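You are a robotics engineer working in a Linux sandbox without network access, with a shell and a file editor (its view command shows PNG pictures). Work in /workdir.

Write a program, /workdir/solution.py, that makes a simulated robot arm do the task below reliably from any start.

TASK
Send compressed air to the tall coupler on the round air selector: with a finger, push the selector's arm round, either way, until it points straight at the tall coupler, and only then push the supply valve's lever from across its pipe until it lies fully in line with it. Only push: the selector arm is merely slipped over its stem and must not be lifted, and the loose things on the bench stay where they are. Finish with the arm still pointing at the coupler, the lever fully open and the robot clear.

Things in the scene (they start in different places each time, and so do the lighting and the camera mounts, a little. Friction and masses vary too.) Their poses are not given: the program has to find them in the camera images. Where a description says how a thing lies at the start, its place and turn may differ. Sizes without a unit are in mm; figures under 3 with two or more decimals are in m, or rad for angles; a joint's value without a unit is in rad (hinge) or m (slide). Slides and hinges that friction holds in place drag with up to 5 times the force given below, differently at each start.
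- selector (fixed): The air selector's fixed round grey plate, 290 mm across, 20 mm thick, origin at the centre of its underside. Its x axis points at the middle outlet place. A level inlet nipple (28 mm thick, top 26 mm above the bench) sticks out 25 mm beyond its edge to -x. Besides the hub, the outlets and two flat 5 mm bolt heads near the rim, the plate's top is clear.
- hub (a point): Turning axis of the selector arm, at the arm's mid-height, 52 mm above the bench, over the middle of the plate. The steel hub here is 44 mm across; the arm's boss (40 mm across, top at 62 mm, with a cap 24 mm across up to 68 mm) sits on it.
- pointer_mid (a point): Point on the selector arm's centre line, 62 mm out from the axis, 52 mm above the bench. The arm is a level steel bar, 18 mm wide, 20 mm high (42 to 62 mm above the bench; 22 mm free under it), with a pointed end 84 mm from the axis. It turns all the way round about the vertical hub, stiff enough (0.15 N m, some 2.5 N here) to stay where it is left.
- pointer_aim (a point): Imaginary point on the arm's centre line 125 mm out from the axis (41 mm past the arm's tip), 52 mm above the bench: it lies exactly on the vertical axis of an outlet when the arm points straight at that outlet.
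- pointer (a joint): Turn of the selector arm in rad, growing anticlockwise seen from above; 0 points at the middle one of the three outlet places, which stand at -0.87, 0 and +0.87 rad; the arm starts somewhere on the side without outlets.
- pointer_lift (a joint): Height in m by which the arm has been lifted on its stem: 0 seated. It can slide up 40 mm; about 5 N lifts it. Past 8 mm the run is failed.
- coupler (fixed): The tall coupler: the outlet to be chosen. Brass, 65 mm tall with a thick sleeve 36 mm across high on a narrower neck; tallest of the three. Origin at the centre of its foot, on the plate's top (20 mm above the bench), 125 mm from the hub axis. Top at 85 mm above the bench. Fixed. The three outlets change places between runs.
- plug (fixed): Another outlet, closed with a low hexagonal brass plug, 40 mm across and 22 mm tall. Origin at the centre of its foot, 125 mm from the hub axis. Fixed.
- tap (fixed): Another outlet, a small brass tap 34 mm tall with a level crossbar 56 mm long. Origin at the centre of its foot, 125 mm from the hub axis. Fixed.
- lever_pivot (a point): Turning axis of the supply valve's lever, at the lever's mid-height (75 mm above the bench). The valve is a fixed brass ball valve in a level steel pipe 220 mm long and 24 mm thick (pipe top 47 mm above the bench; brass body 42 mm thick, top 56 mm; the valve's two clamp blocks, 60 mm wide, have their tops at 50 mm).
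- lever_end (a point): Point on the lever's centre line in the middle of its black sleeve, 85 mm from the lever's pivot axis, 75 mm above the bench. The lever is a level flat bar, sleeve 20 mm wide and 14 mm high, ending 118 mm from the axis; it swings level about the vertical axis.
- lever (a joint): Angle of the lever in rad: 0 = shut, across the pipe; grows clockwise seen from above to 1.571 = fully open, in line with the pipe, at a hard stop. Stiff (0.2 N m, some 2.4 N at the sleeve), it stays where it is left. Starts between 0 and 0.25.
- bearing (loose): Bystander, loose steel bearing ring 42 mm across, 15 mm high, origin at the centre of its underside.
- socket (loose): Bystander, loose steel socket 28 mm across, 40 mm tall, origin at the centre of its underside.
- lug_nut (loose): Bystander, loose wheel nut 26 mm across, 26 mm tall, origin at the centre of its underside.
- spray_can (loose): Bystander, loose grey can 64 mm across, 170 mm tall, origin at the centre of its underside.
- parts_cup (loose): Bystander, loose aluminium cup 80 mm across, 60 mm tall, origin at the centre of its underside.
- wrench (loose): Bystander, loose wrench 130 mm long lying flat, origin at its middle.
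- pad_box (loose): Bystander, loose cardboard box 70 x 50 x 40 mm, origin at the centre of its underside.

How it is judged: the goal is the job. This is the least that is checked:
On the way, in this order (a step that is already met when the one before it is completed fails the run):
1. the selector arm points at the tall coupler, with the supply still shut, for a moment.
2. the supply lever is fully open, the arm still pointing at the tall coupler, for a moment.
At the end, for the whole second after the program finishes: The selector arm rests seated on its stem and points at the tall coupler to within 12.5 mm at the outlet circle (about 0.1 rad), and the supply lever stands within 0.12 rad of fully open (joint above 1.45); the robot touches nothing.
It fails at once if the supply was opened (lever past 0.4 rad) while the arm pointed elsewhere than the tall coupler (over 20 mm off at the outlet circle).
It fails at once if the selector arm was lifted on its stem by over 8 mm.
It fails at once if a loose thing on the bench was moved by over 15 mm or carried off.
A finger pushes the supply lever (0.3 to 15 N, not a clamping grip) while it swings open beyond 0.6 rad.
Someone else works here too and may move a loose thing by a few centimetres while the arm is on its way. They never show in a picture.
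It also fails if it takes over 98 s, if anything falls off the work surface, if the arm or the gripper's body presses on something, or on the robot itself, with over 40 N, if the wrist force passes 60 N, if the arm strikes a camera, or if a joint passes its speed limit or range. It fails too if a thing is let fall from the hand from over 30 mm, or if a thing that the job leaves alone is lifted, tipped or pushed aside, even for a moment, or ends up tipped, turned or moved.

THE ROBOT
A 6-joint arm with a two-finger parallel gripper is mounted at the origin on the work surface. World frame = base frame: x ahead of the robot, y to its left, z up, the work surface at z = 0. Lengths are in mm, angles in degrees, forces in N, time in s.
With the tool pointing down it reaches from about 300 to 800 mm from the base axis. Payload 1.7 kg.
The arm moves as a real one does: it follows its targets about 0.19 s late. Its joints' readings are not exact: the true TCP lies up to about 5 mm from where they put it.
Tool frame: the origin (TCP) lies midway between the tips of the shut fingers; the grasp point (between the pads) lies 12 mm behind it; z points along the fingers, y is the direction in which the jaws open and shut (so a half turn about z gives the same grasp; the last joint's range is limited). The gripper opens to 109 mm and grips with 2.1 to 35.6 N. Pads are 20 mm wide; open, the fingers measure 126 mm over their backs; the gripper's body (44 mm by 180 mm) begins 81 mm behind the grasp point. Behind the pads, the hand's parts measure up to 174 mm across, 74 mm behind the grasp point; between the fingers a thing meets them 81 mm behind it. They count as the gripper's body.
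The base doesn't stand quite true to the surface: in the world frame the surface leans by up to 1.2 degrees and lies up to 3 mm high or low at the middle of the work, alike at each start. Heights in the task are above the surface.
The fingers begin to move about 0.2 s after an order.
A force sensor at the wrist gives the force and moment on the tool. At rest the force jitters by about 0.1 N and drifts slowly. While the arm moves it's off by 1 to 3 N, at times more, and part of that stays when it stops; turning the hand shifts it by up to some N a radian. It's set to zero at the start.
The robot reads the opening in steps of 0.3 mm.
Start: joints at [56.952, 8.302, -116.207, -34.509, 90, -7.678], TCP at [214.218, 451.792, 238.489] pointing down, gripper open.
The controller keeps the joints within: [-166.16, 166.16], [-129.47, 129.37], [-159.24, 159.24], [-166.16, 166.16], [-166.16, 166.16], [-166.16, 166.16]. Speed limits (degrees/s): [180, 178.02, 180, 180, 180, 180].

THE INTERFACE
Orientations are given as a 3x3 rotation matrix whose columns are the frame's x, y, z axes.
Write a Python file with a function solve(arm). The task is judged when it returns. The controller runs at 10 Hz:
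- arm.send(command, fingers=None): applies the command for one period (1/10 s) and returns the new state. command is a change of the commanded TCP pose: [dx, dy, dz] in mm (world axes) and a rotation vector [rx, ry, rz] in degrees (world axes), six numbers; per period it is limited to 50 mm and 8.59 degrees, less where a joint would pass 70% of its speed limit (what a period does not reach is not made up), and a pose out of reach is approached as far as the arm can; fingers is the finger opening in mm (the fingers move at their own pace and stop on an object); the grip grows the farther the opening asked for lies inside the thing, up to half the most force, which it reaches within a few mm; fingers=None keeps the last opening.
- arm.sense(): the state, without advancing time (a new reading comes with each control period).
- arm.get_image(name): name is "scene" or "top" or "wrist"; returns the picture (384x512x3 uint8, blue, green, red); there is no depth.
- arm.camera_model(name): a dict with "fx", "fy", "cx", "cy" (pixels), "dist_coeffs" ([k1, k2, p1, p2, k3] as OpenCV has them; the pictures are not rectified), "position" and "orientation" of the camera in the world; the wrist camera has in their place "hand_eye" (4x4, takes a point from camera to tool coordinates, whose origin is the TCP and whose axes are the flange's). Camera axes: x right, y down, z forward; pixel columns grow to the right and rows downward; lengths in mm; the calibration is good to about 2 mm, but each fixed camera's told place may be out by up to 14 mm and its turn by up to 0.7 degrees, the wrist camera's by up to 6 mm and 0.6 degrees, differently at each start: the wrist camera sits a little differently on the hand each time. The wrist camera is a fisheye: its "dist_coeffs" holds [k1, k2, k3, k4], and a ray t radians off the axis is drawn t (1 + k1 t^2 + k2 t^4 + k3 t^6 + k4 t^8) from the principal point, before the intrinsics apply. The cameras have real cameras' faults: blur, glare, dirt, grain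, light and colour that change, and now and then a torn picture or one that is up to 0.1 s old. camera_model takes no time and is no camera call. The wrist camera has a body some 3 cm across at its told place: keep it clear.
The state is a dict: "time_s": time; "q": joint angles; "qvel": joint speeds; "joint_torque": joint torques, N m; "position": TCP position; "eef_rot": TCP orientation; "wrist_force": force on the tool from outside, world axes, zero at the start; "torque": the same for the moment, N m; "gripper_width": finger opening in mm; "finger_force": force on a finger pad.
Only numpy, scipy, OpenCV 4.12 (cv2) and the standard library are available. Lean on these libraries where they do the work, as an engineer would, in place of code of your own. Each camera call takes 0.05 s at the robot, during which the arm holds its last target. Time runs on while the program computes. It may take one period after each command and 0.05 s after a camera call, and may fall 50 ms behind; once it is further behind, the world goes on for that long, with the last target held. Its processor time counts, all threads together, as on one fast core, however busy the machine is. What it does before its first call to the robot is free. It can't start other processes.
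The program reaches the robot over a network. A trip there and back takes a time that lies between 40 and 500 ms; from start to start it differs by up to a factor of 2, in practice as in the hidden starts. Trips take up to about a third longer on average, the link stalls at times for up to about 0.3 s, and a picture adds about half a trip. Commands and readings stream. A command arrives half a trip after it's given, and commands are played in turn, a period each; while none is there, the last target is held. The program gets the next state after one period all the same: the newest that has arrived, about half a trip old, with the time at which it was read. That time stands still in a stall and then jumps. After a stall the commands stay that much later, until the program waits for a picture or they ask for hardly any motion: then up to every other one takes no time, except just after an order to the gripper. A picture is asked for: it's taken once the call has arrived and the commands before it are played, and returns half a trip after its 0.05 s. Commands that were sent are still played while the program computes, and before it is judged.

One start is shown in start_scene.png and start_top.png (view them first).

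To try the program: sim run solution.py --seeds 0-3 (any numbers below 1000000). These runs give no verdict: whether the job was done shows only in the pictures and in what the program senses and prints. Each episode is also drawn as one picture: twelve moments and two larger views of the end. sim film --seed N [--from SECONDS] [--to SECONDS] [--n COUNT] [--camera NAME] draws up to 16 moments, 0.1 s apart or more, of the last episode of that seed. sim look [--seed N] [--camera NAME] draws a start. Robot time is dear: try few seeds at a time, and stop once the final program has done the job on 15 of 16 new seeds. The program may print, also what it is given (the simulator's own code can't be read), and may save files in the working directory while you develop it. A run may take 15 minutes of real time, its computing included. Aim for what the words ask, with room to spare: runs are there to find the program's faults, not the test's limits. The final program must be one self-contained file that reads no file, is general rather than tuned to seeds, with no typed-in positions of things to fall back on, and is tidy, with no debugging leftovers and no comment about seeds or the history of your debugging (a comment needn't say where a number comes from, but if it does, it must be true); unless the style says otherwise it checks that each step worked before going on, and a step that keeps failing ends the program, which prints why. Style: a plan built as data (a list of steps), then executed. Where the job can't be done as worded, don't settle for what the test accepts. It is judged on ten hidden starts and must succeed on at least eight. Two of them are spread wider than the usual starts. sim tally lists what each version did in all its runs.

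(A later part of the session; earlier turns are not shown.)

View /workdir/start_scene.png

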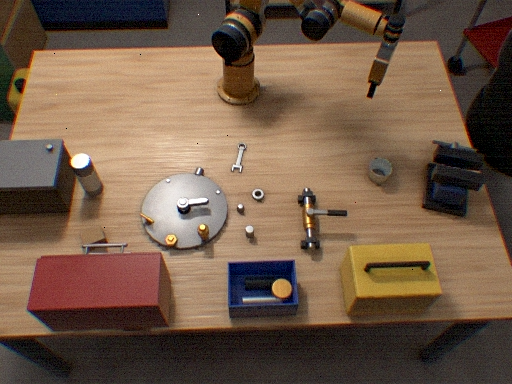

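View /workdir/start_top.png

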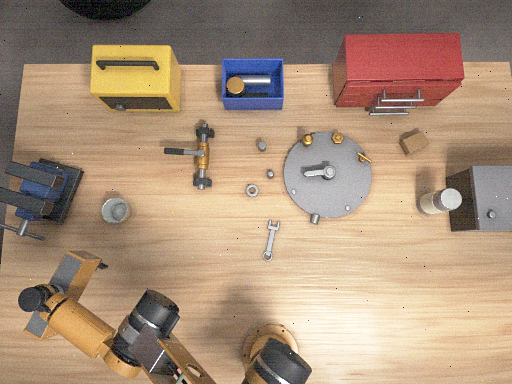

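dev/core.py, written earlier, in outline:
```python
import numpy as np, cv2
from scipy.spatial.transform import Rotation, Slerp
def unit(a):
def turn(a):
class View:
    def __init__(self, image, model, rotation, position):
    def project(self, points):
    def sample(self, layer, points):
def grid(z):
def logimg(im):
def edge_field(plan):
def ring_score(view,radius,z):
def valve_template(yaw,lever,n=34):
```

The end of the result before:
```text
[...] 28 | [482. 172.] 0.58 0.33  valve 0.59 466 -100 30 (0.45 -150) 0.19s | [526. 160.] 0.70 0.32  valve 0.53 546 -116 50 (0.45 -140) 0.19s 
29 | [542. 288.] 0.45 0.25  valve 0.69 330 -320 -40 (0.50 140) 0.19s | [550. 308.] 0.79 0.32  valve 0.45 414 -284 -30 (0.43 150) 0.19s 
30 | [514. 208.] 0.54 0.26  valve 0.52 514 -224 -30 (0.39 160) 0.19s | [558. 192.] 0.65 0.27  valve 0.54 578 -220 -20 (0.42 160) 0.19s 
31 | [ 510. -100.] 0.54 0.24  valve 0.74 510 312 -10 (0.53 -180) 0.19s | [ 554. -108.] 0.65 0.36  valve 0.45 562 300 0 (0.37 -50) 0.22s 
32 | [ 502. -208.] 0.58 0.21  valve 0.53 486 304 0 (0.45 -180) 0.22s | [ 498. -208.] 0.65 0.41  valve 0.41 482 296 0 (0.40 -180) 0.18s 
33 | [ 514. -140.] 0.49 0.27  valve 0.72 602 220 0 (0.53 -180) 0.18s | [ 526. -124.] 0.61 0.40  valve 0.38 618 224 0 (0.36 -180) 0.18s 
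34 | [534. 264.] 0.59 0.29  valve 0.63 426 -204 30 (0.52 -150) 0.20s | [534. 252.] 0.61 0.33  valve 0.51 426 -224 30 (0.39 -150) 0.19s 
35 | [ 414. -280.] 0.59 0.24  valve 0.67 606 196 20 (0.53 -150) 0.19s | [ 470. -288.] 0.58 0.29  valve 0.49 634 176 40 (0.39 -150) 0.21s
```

```bash
cd /workdir; cat dev/core.py > dev/collect.py; cat >> dev/collect.py <<'E'
import pickle,os
def down(yaw): return turn(yaw)@np.diag([1.,-1,-1])
def solve(arm):
    M={n:arm.camera_model(n) for n in('top','scene','wrist')}
    D={'models':M}
    s=arm.sense();P=[s['position'].copy(),s['eef_rot'].copy()]
    def shot(n): 
        ims=[arm.get_image(n) for _ in range(3)];return ims,arm.sense()
    def go(p,R,f=0):
        p=np.array(p,float);rv=Rotation.from_matrix(R@P[1].T).as_rotvec(degrees=True);d=p-P[0]
        n=int(max(np.linalg.norm(d)/22,np.linalg.norm(rv)/5,3))+2
        u=np.diff(.5-.5*np.cos(np.linspace(0,np.pi,n+1)))
        for k in u: arm.send([*(d*k),*(rv*k)],f)
        P[:]=p,R;log=[]
        for i in range(8):
            s=arm.send([0]*6,f);log.append((round(s['time_s'],2),round(float(np.linalg.norm(s['position']-p)),1),round(float(abs(s['qvel']).max()),1)))
        print(log,np.round(s['position']-p,1),np.round(Rotation.from_matrix(s['eef_rot']@R.T).as_rotvec(degrees=True),2),np.round(s['wrist_force'],1),np.round(s['q']))
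    for n in M: D[n]=shot(n)
    m=M['top'];v=View(np.median(D['top'][0],0).astype('u1'),m,m['orientation'],m['position'])
    r=ring_score(v,145,20);hub=grid(0)[np.unravel_index(r.argmax(),r.shape)]
    b,_=find_valve(v,[(y,valve_template(y,.12)) for y in np.radians(np.arange(-180,180,10))])
    piv=np.array([b[1],b[2],0]);D['coarse']=hub,piv,b[3]
    off=np.array([-77,17.6,0])
    def plate():
        go(hub+off+[150,0,200],down(0));D['p_out']=shot('wrist')
        go(hub+off+[0,0,160],down(0));D['p_hub']=shot('wrist')
        go(P[0]+[0,0,40],down(0))
    def valve():
        go(piv+off+[0,130,200],down(0));D['v_side']=shot('wrist')
        go(piv+off+[0,0,160],down(0));D['v_top']=shot('wrist')
        go(P[0]+[0,0,40],down(0))
    for f in ((plate,valve) if hub[1]>0 else (valve,plate)): f()
    k=len([f for f in os.listdir('/workdir/data') if f.startswith('c')])
    pickle.dump(D,open(f'/workdir/data/c_{hub[0]:.0f}_{hub[1]:.0f}_{piv[1]:.0f}.pkl','wb'));print(hub,piv)
E
sim run dev/collect.py --seeds 8-9; ls data
```

```text
seed 8: ran (18.72 s, 0.22 s of it while the program computed)
  peaks (forces smoothed over 0.04 s; joint_speed as a share of its limit): {'wrist_N': 0.83, 'joint_speed': 0.29}
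  printed:
    [(5.13, 15.3, 13.8), (5.23, 7.2, 8.2), (5.33, 3.4, 4.1), (5.42, 1.9, 1.7), (5.53, 1.6, 0.9), (5.62, 1.5, 0.4), (5.73, 1.3, 0.6), (5.83, 1.1, 0.2)] [0.2 0.5 1. ] [-0.02 -0.13  0.02] [-1.1  3.3 -0.1] [  9.  27. -98. -35.  90.   9.]
    [(7.64, 27.5, 35.3), (7.73, 13.9, 22.6), (7.84, 5.5, 9.6), (7.93, 2.9, 4.1), (8.04, 1.5, 1.7), (8.14, 0.9, 0.7), (8.24, 0.8, 0.4), (8.34, 0.9, 0.3)] [0.4 0.3 0.7] [-0.02 -0.08 -0.02] [-1.1  3.  -0. ] [  12.   14. -130.  -54.   90.   12.]
    [(9.75, 17.0, 24.0), (9.85, 7.2, 16.9), (9.95, 1.7, 8.9), (10.05, 0.4, 3.9), (10.14, 0.4, 1.8), (10.24, 0.4, 0.8), (10.34, 0.4, 0.3), (10.44, 0.6, 0.2)] [0.1 0.4 0.5] [-0.02 -0.08  0.  ] [-1.4  3.2  0. ] [  12.    8. -126.  -44.   90.   12.]
    [(12.04, 22.5, 16.8), (12.15, 10.1, 9.6), (12.25, 4.3, 4.5), (12.35, 2.2, 1.8), (12.45, 1.6, 0.7), (12.54, 1.4, 0.3), (12.65, 1.2, 0.3), (12.75, 1.1, 0.2)] [0.2 0.6 0.9] [-0.03 -0.12  0.03] [-1.3  3.2  0. ] [ -24.    8. -126.  -44.   90.  -24.]
    [(14.44, 30.4, 19.0), (14.55, 13.2, 11.2), (14.65, 5.2, 4.7), (14.75, 2.5, 1.9), (14.84, 2.0, 0.8), (14.95, 1.8, 0.3), (15.04, 1.6, 0.3), (15.14, 1.3, 0.3)] [0.4 0.7 1.1] [-0.02 -0.13  0.03] [-1.3  3.2 -0.1] [ -37.   20. -120.  -51.   90.  -37.]
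    [(16.57, 17.1, 20.9), (16.67, 7.3, 15.3), (16.77, 2.2, 7.9), (16.86, 0.8, 3.6), (16.96, 0.6, 1.6), (17.07, 0.5, 0.5), (17.17, 0.6, 0.3), (17.27, 0.7, 0.2)] [0.3 0.4 0.5] [ 0.01 -0.1   0.  ] [-1.4  3.2  0.1] [ -37.   15. -117.  -42.   90.  -37.]
    [518. 140.   0.] [ 526. -276.    0.]
seed 9: ran (17.62 s, 0.37 s of it while the program computed)
  peaks (forces smoothed over 0.04 s; joint_speed as a share of its limit): {'wrist_N': 0.8, 'joint_speed': 0.29}
  printed:
    [(4.09, 15.8, 18.1), (4.19, 6.1, 10.4), (4.29, 2.1, 4.4), (4.39, 1.6, 1.7), (4.49, 1.8, 0.7), (4.58, 1.7, 0.3), (4.69, 1.4, 0.2), (4.79, 1.2, 0.1)] [0.2 0.5 1. ] [ 0.   -0.14  0.02] [-1.4 -1.3  0.1] [ 30.  33. -88. -31.  90.  30.]
    [(6.39, 24.7, 21.3), (6.49, 10.4, 12.4), (6.59, 3.8, 5.3), (6.69, 1.9, 2.2), (6.79, 1.5, 1.0), (6.89, 1.3, 0.4), (6.99, 1.1, 0.2), (7.09, 1.0, 0.2)] [0.2 0.6 0.8] [-0.04 -0.11  0.02] [-1.5 -1.3 -0.1] [  19.   29. -106.  -44.   90.   19.]
    [(8.39, 14.4, 17.2), (8.49, 5.2, 12.0), (8.59, 1.0, 5.7), (8.69, 0.4, 2.5), (8.79, 0.3, 0.8), (8.89, 0.3, 0.3), (8.99, 0.3, 0.4), (9.09, 0.7, 0.3)] [0.2 0.3 0.6] [-0.02 -0.1  -0.  ] [-1.5 -1.3 -0.3] [  19.   24. -103.  -37.   90.   19.]
    [(11.09, 14.7, 9.1), (11.19, 6.7, 5.0), (11.29, 3.0, 2.2), (11.39, 1.9, 0.9), (11.49, 1.6, 0.4), (11.59, 1.4, 0.2), (11.69, 1.2, 0.2), (11.79, 1.1, 0.1)] [0.3 0.6 0.9] [-0.02 -0.12  0.02] [-1.5 -1.3 -0.2] [-19.  26. -99. -36.  90. -19.]
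    [(13.49, 23.7, 33.3), (13.59, 10.3, 19.2), (13.69, 3.9, 8.2), (13.79, 1.8, 3.3), (13.89, 1.1, 1.4), (13.99, 0.9, 0.8), (14.09, 0.9, 0.4), (14.18, 0.9, 0.2)] [0.4 0.5 0.7] [ 0.   -0.09  0.01] [-1.3 -1.5 -0.3] [ -25.   13. -131.  -55.   90.  -25.]
    [(15.49, 14.8, 22.9), (15.59, 5.9, 15.7), (15.69, 1.3, 7.9), (15.79, 0.6, 3.4), (15.89, 0.6, 1.3), (15.98, 0.6, 0.6), (16.09, 0.6, 0.3), (16.19, 0.7, 0.2)] [0.2 0.5 0.5] [ 0.   -0.09  0.  ] [-1.3 -1.2 -0.1] [ -25.    7. -128.  -45.   90.  -25.]
    [ 518. -148.    0.] [610. 232.   0.]
seed 8 drawn, picture: /workdir/pics/film_3_8.png
seed 9 drawn, picture: /workdir/pics/film_3_9.png
2 run
c_518_-148_232.pkl
c_518_140_-276.pkl
look
p0.pkl
```

```bash
cd /workdir; sim run dev/collect.py --seeds 11-12 | grep -v '^    \[(' ; sim run dev/collect.py --seeds 26 | grep -v '^    \[('; sim run dev/collect.py --seeds 29| grep -v '^    \[('; sim run dev/collect.py --seeds 32| grep -v '^    \[('; sim run dev/collect.py --seeds 19| grep -v '^    \[('
cat > dev/v2.py <<'E'
import pickle,glob,cv2,numpy as np
rows=[]
for f in sorted(glob.glob('data/c_*.pkl')):
    D=pickle.load(open(f,'rb'));print(f)
    rows.append(np.hstack([np.median(D[k][0],0).astype('u1')[:300] for k in('p_out','p_hub','v_side','v_top')]))
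cv2.imwrite('pics/a.png',np.vstack(rows[:4]));cv2.imwrite('pics/b.png',np.vstack(rows[4:8]))
E
python3 dev/v2.py
```

View /workdir/pics/a.png

View /workdir/pics/b.png

```text
seed 11: ran (18.55 s, 0.28 s of it while the program computed)
  peaks (forces smoothed over 0.04 s; joint_speed as a share of its limit): {'wrist_N': 0.81, 'joint_speed': 0.25}
  printed:
    [438. 280.   0.] [ 570. -268.    0.]
seed 12: ran (18.92 s, 0.3 s of it while the program computed)
  peaks (forces smoothed over 0.04 s; joint_speed as a share of its limit): {'wrist_N': 0.85, 'joint_speed': 0.28}
  printed:
    [ 502. -276.    0.] [506. 296.   0.]
seed 11 drawn, picture: /workdir/pics/film_5_11.png
seed 12 drawn, picture: /workdir/pics/film_5_12.png
2 run
seed 26: ran (19.91 s, 0.42 s of it while the program computed)
  peaks (forces smoothed over 0.04 s; joint_speed as a share of its limit): {'wrist_N': 0.79, 'joint_speed': 0.27}
  printed:
    [482. 272.   0.] [ 454. -312.    0.]
seed 26 drawn, picture: /workdir/pics/film_6_26.png
1 run
seed 29: ran (19.94 s, 0.3 s of it while the program computed)
  peaks (forces smoothed over 0.04 s; joint_speed as a share of its limit): {'wrist_N': 0.82, 'joint_speed': 0.28}
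  printed:
    [510. 280.   0.] [ 394. -340.    0.]
seed 29 drawn, picture: /workdir/pics/film_7_29.png
1 run
seed 32: ran (21.02 s, 0.37 s of it while the program computed)
  peaks (forces smoothed over 0.04 s; joint_speed as a share of its limit): {'wrist_N': 0.84, 'joint_speed': 0.3}
  printed:
    [ 494. -208.    0.] [466. 300.   0.]
seed 32 drawn, picture: /workdir/pics/film_8_32.png
1 run
seed 19: ran (19.22 s, 0.42 s of it while the program computed)
  peaks (forces smoothed over 0.04 s; joint_speed as a share of its limit): {'wrist_N': 0.84, 'joint_speed': 0.3}
  printed:
    [ 550. -116.    0.] [562. 364.   0.]
seed 19 drawn, picture: /workdir/pics/film_9_19.png
1 run
data/c_438_280_-268.pkl
data/c_482_272_-312.pkl
data/c_494_-208_300.pkl
data/c_502_-276_296.pkl
data/c_510_280_-340.pkl
data/c_518_-148_232.pkl
data/c_518_140_-276.pkl
data/c_550_-116_364.pkl
```

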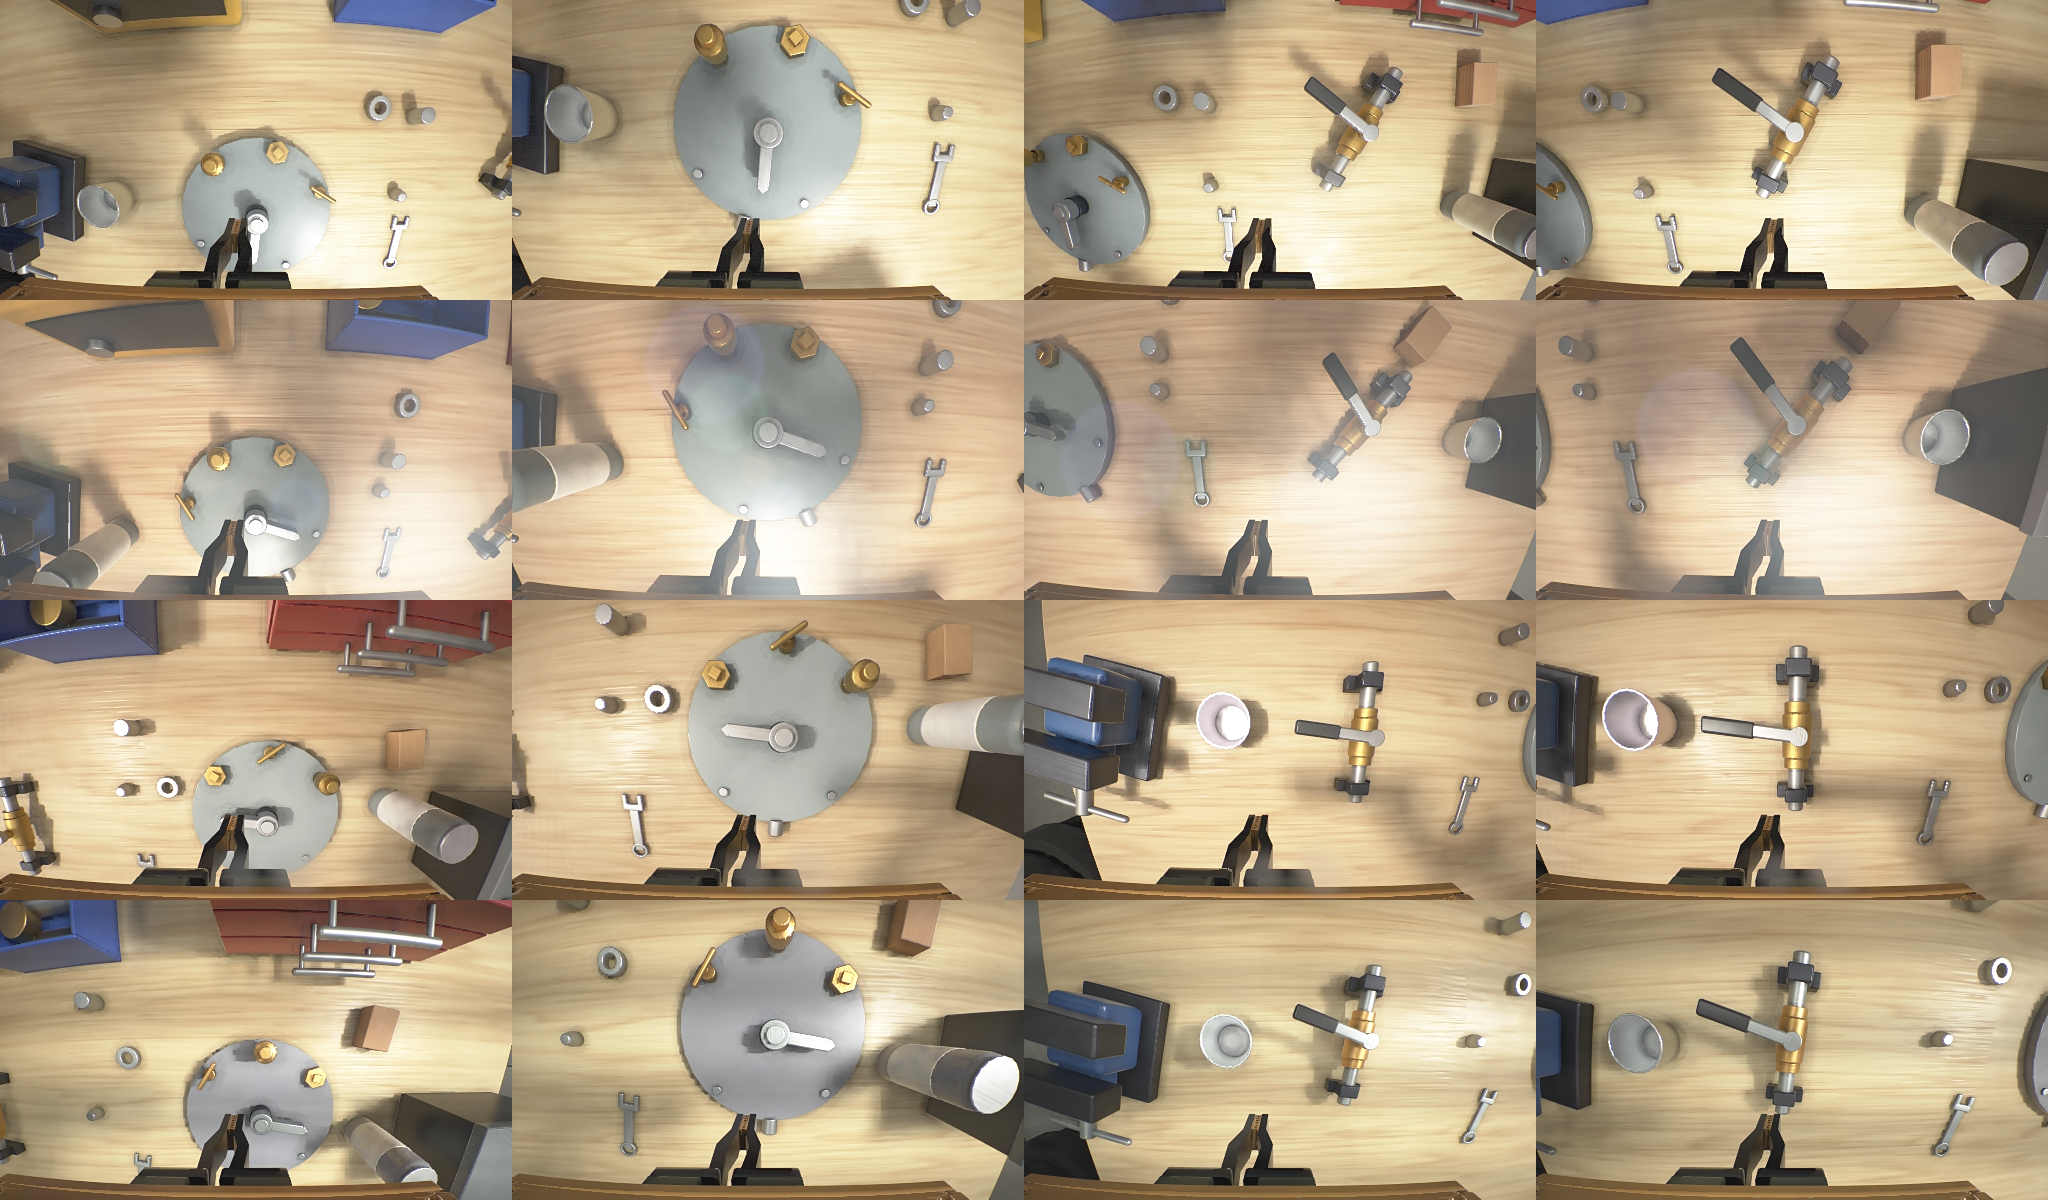

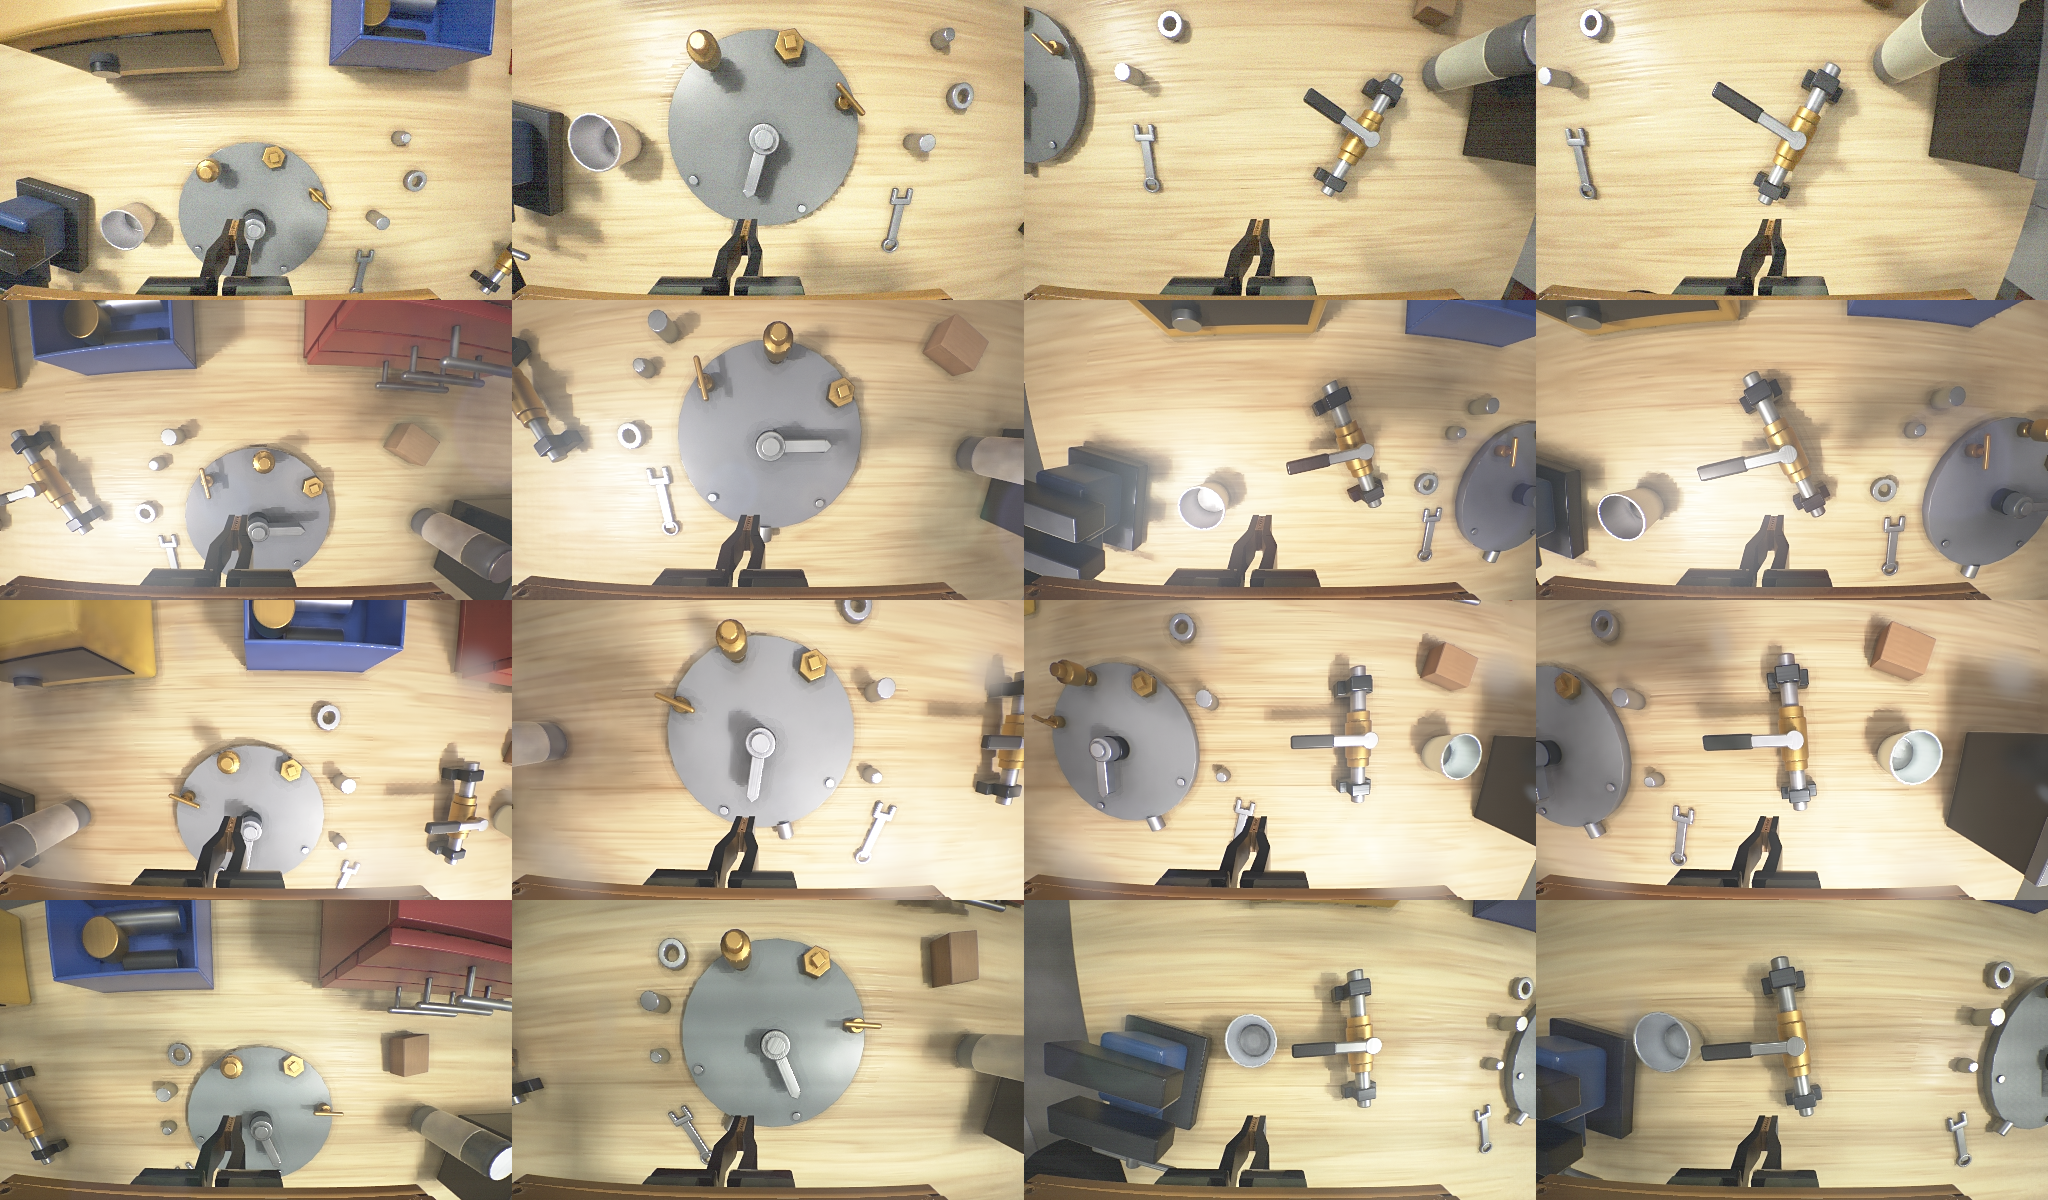

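```bash
cd /workdir; cat > dev/fit.py <<'E'
import sys;sys.path.insert(0,'/workdir/dev')
from core import *
from scipy.optimize import minimize
import pickle,glob,time
def field(view,sigma):
    c=view.__dict__.setdefault('c',{})
    if sigma not in c:
        g=cv2.GaussianBlur(np.sqrt(view.image.astype('f4')+10),(0,0),sigma)
        gx,gy=cv2.Scharr(g,-1,1,0),cv2.Scharr(g,-1,0,1)
        f=np.dstack([(gx*gx-gy*gy).sum(2),2*(gx*gy).sum(2)]);m=np.linalg.norm(f,axis=2,keepdims=True)
        n=4*np.median(m[:280]);c[sigma]=f/(m+n)**.75/n**.25
    return c[sigma]
def support(view,edges,sigma):
    p=view.project(edges);t=p[:,1]-p[:,0];a=2*np.arctan2(t[:,1],t[:,0])
    f=cv2.remap(field(view,sigma),p.mean(1)[None].astype('f4'),None,cv2.INTER_LINEAR)[0]
    return -(f[:,0]*np.cos(a)+f[:,1]*np.sin(a))
def poly(*pts,step=3.):
    pts=np.array(pts,float);out=[]
    for a,b in zip(pts,pts[1:]):
        q=np.linspace(a,b,int(np.ceil(np.linalg.norm(b-a)/step))+1);out.append(np.stack([q[:-1],q[1:]],1))
    return np.concatenate(out)
def ring(r,z,a0=0,a1=2*np.pi,x=0,step=3.):
    a=np.linspace(a0,a1,int(r*(a1-a0)/step)+2);q=np.c_[x+r*np.cos(a),r*np.sin(a),a*0+z];return np.stack([q[:-1],q[1:]],1)
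def fit(views,model,x0,scale,sigmas=(2.5,1.3,.7)):
    x=np.array(x0,float);scale=np.array(scale,float)
    for s in sigmas:
        f=lambda d:-np.mean([support(v,model(x+d*scale),s).mean() for v in views])
        n=len(x);r=minimize(f,np.zeros(n),method='Nelder-Mead',options=dict(initial_simplex=np.vstack([np.zeros(n),np.eye(n)*s]),xatol=.08*s,fatol=1,maxfev=400))
        x=x+r.x*scale
    return x,-r.fun
def load():
    for f in sorted(glob.glob('/workdir/data/c_*.pkl')): yield pickle.load(open(f,'rb'))
def wview(D,k,off=0,tool=False):
    ims,s=D[k];m=D['models']['wrist'];H=m['hand_eye'];im=np.median(ims,0).astype('u1')
    if tool: return View(im,m,H[:3,:3],H[:3,3]+off)
    return View(im,m,s['eef_rot']@H[:3,:3],s['position']+s['eef_rot']@(H[:3,3]+off))
def fview(D,k):
    m=D['models'][k];return View(np.median(D[k][0],0).astype('u1'),m,m['orientation'],m['position'])
def draw(v,edges,box=None,S=4,col=(0,255,0)):
    p=v.project(edges)
    if box is None:
        c=(p.reshape(-1,2).min(0)+p.reshape(-1,2).max(0))/2;box=(c[0]-110,c[1]-110,220,220)
    x,y,w,h=map(int,box)
    im=cv2.warpAffine(v.image,np.array([[S,0,-x*S],[0,S,-y*S]],float),(w*S,h*S),flags=cv2.INTER_CUBIC)
    for q in p.mean(1): cv2.circle(im,tuple(np.round((q-[x,y])*S).astype(int).tolist()),1,col,-1)
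    return im
def fingers(w,hw=11.5,back=8.5,hp=10,ti=0):
    e=[]
    for s in(-1,1):
        e+=[poly([hp,s*w,0],[-hp,s*w,0],step=1.5),poly([hw,s*(w+3),ti],[hw,s*(w+back),ti],step=.7),poly([hw,s*(w+back),0],[hw,s*(w+back),-25],step=2),poly([-hp,s*w,0],[-hp,s*w,-25],step=2)]
    return np.concatenate(e)
E
cat > dev/t2.py <<'E'
from fit import *
ims=[]
for D in load():
    v=wview(D,'wrist',tool=True);w=D['wrist'][1]['gripper_width']/2
    t=time.time();E=fingers(w)
    G=np.mgrid[-8:9:2,-8:9:2,0:1].reshape(3,-1).T
    x0=max(G,key=lambda g:support(v,E-g,2).mean())
    x,s=fit([v],lambda p:E-p,x0,[1,1,2],(1.3,.7));t=time.time()-t
    y,s2=fit([v],lambda p:fingers(w,*p[3:])-p[:3],[*x,11.5,8.5,10],[1,1,2,.5,.5,.5],(.9,.7,.7))
    print(x.round(1),round(s,2),y.round(1),round(s2,2),round(t,2),w)
    ims.append(draw(v,E-x,(140,205,180,50),5))
cv2.imwrite('pics/a.png',np.vstack([np.hstack(ims[i:i+2]) for i in range(0,8,2)]))
rows=[]
for D in list(load())[2:8:2]:
    hub,piv,yaw=D['coarse'];r=[]
    for k,c,z in(('p_hub',hub+[40,0,0],62),('v_top',piv,82)):
        v=wview(D,k);a=np.arange(150,-150,-.5);X,Y=np.meshgrid(a,a,indexing='ij')
        r.append(cv2.remap(v.image,v.project(np.dstack([X,Y,X*0+z])+c).astype('f4'),None,cv2.INTER_CUBIC))
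    v=wview(D,'v_side');p=v.project(hub+[80,0,40]);p[0]=np.clip(p[0],50,462);r.append(cv2.resize(cv2.getRectSubPix(v.image,(100,100),tuple(p)),(600,600),interpolation=cv2.INTER_CUBIC))
    rows.append(np.hstack(r))
cv2.imwrite('pics/b.png',np.vstack(rows))
E
python3 dev/t2.py
```

View /workdir/pics/a.png

View /workdir/pics/b.png

```text
[ 6.1 -1.  -1. ] 2.82 [ 5.9 -1.2 -0.6 11.5  7.8  6.7] 3.53 0.07 54.337999999999994
[5.5 2.4 2.5] 2.47 [ 5.6  2.2  3.3 12.   7.7  6.7] 3.04 0.07 54.337999999999994
[0.2 2.  3.6] 2.36 [-0.3  1.9  4.2 11.3  7.7  7.8] 3.06 0.06 54.337999999999994
[-0.9  1.4  4.5] 2.62 [-0.7  1.5  5.8 12.3  7.3  6.6] 3.32 0.05 54.337999999999994
[4.2 0.3 3.4] 2.16 [ 4.8  0.   4.8 12.7  7.1  7.2] 2.69 0.05 54.337999999999994
[ 0.8 -1.4  2.1] 2.25 [ 0.  -1.8  3.6 11.3  7.2  7.7] 2.88 0.05 54.337999999999994
[2.7 2.9 2.3] 2.88 [ 2.8  3.   2.5 11.7  8.   7. ] 3.58 0.05 54.337999999999994
[2.3 4.2 1. ] 2.74 [ 2.2  4.1  1.4 11.6  7.9  7.2] 3.25 0.05 54.337999999999994
```

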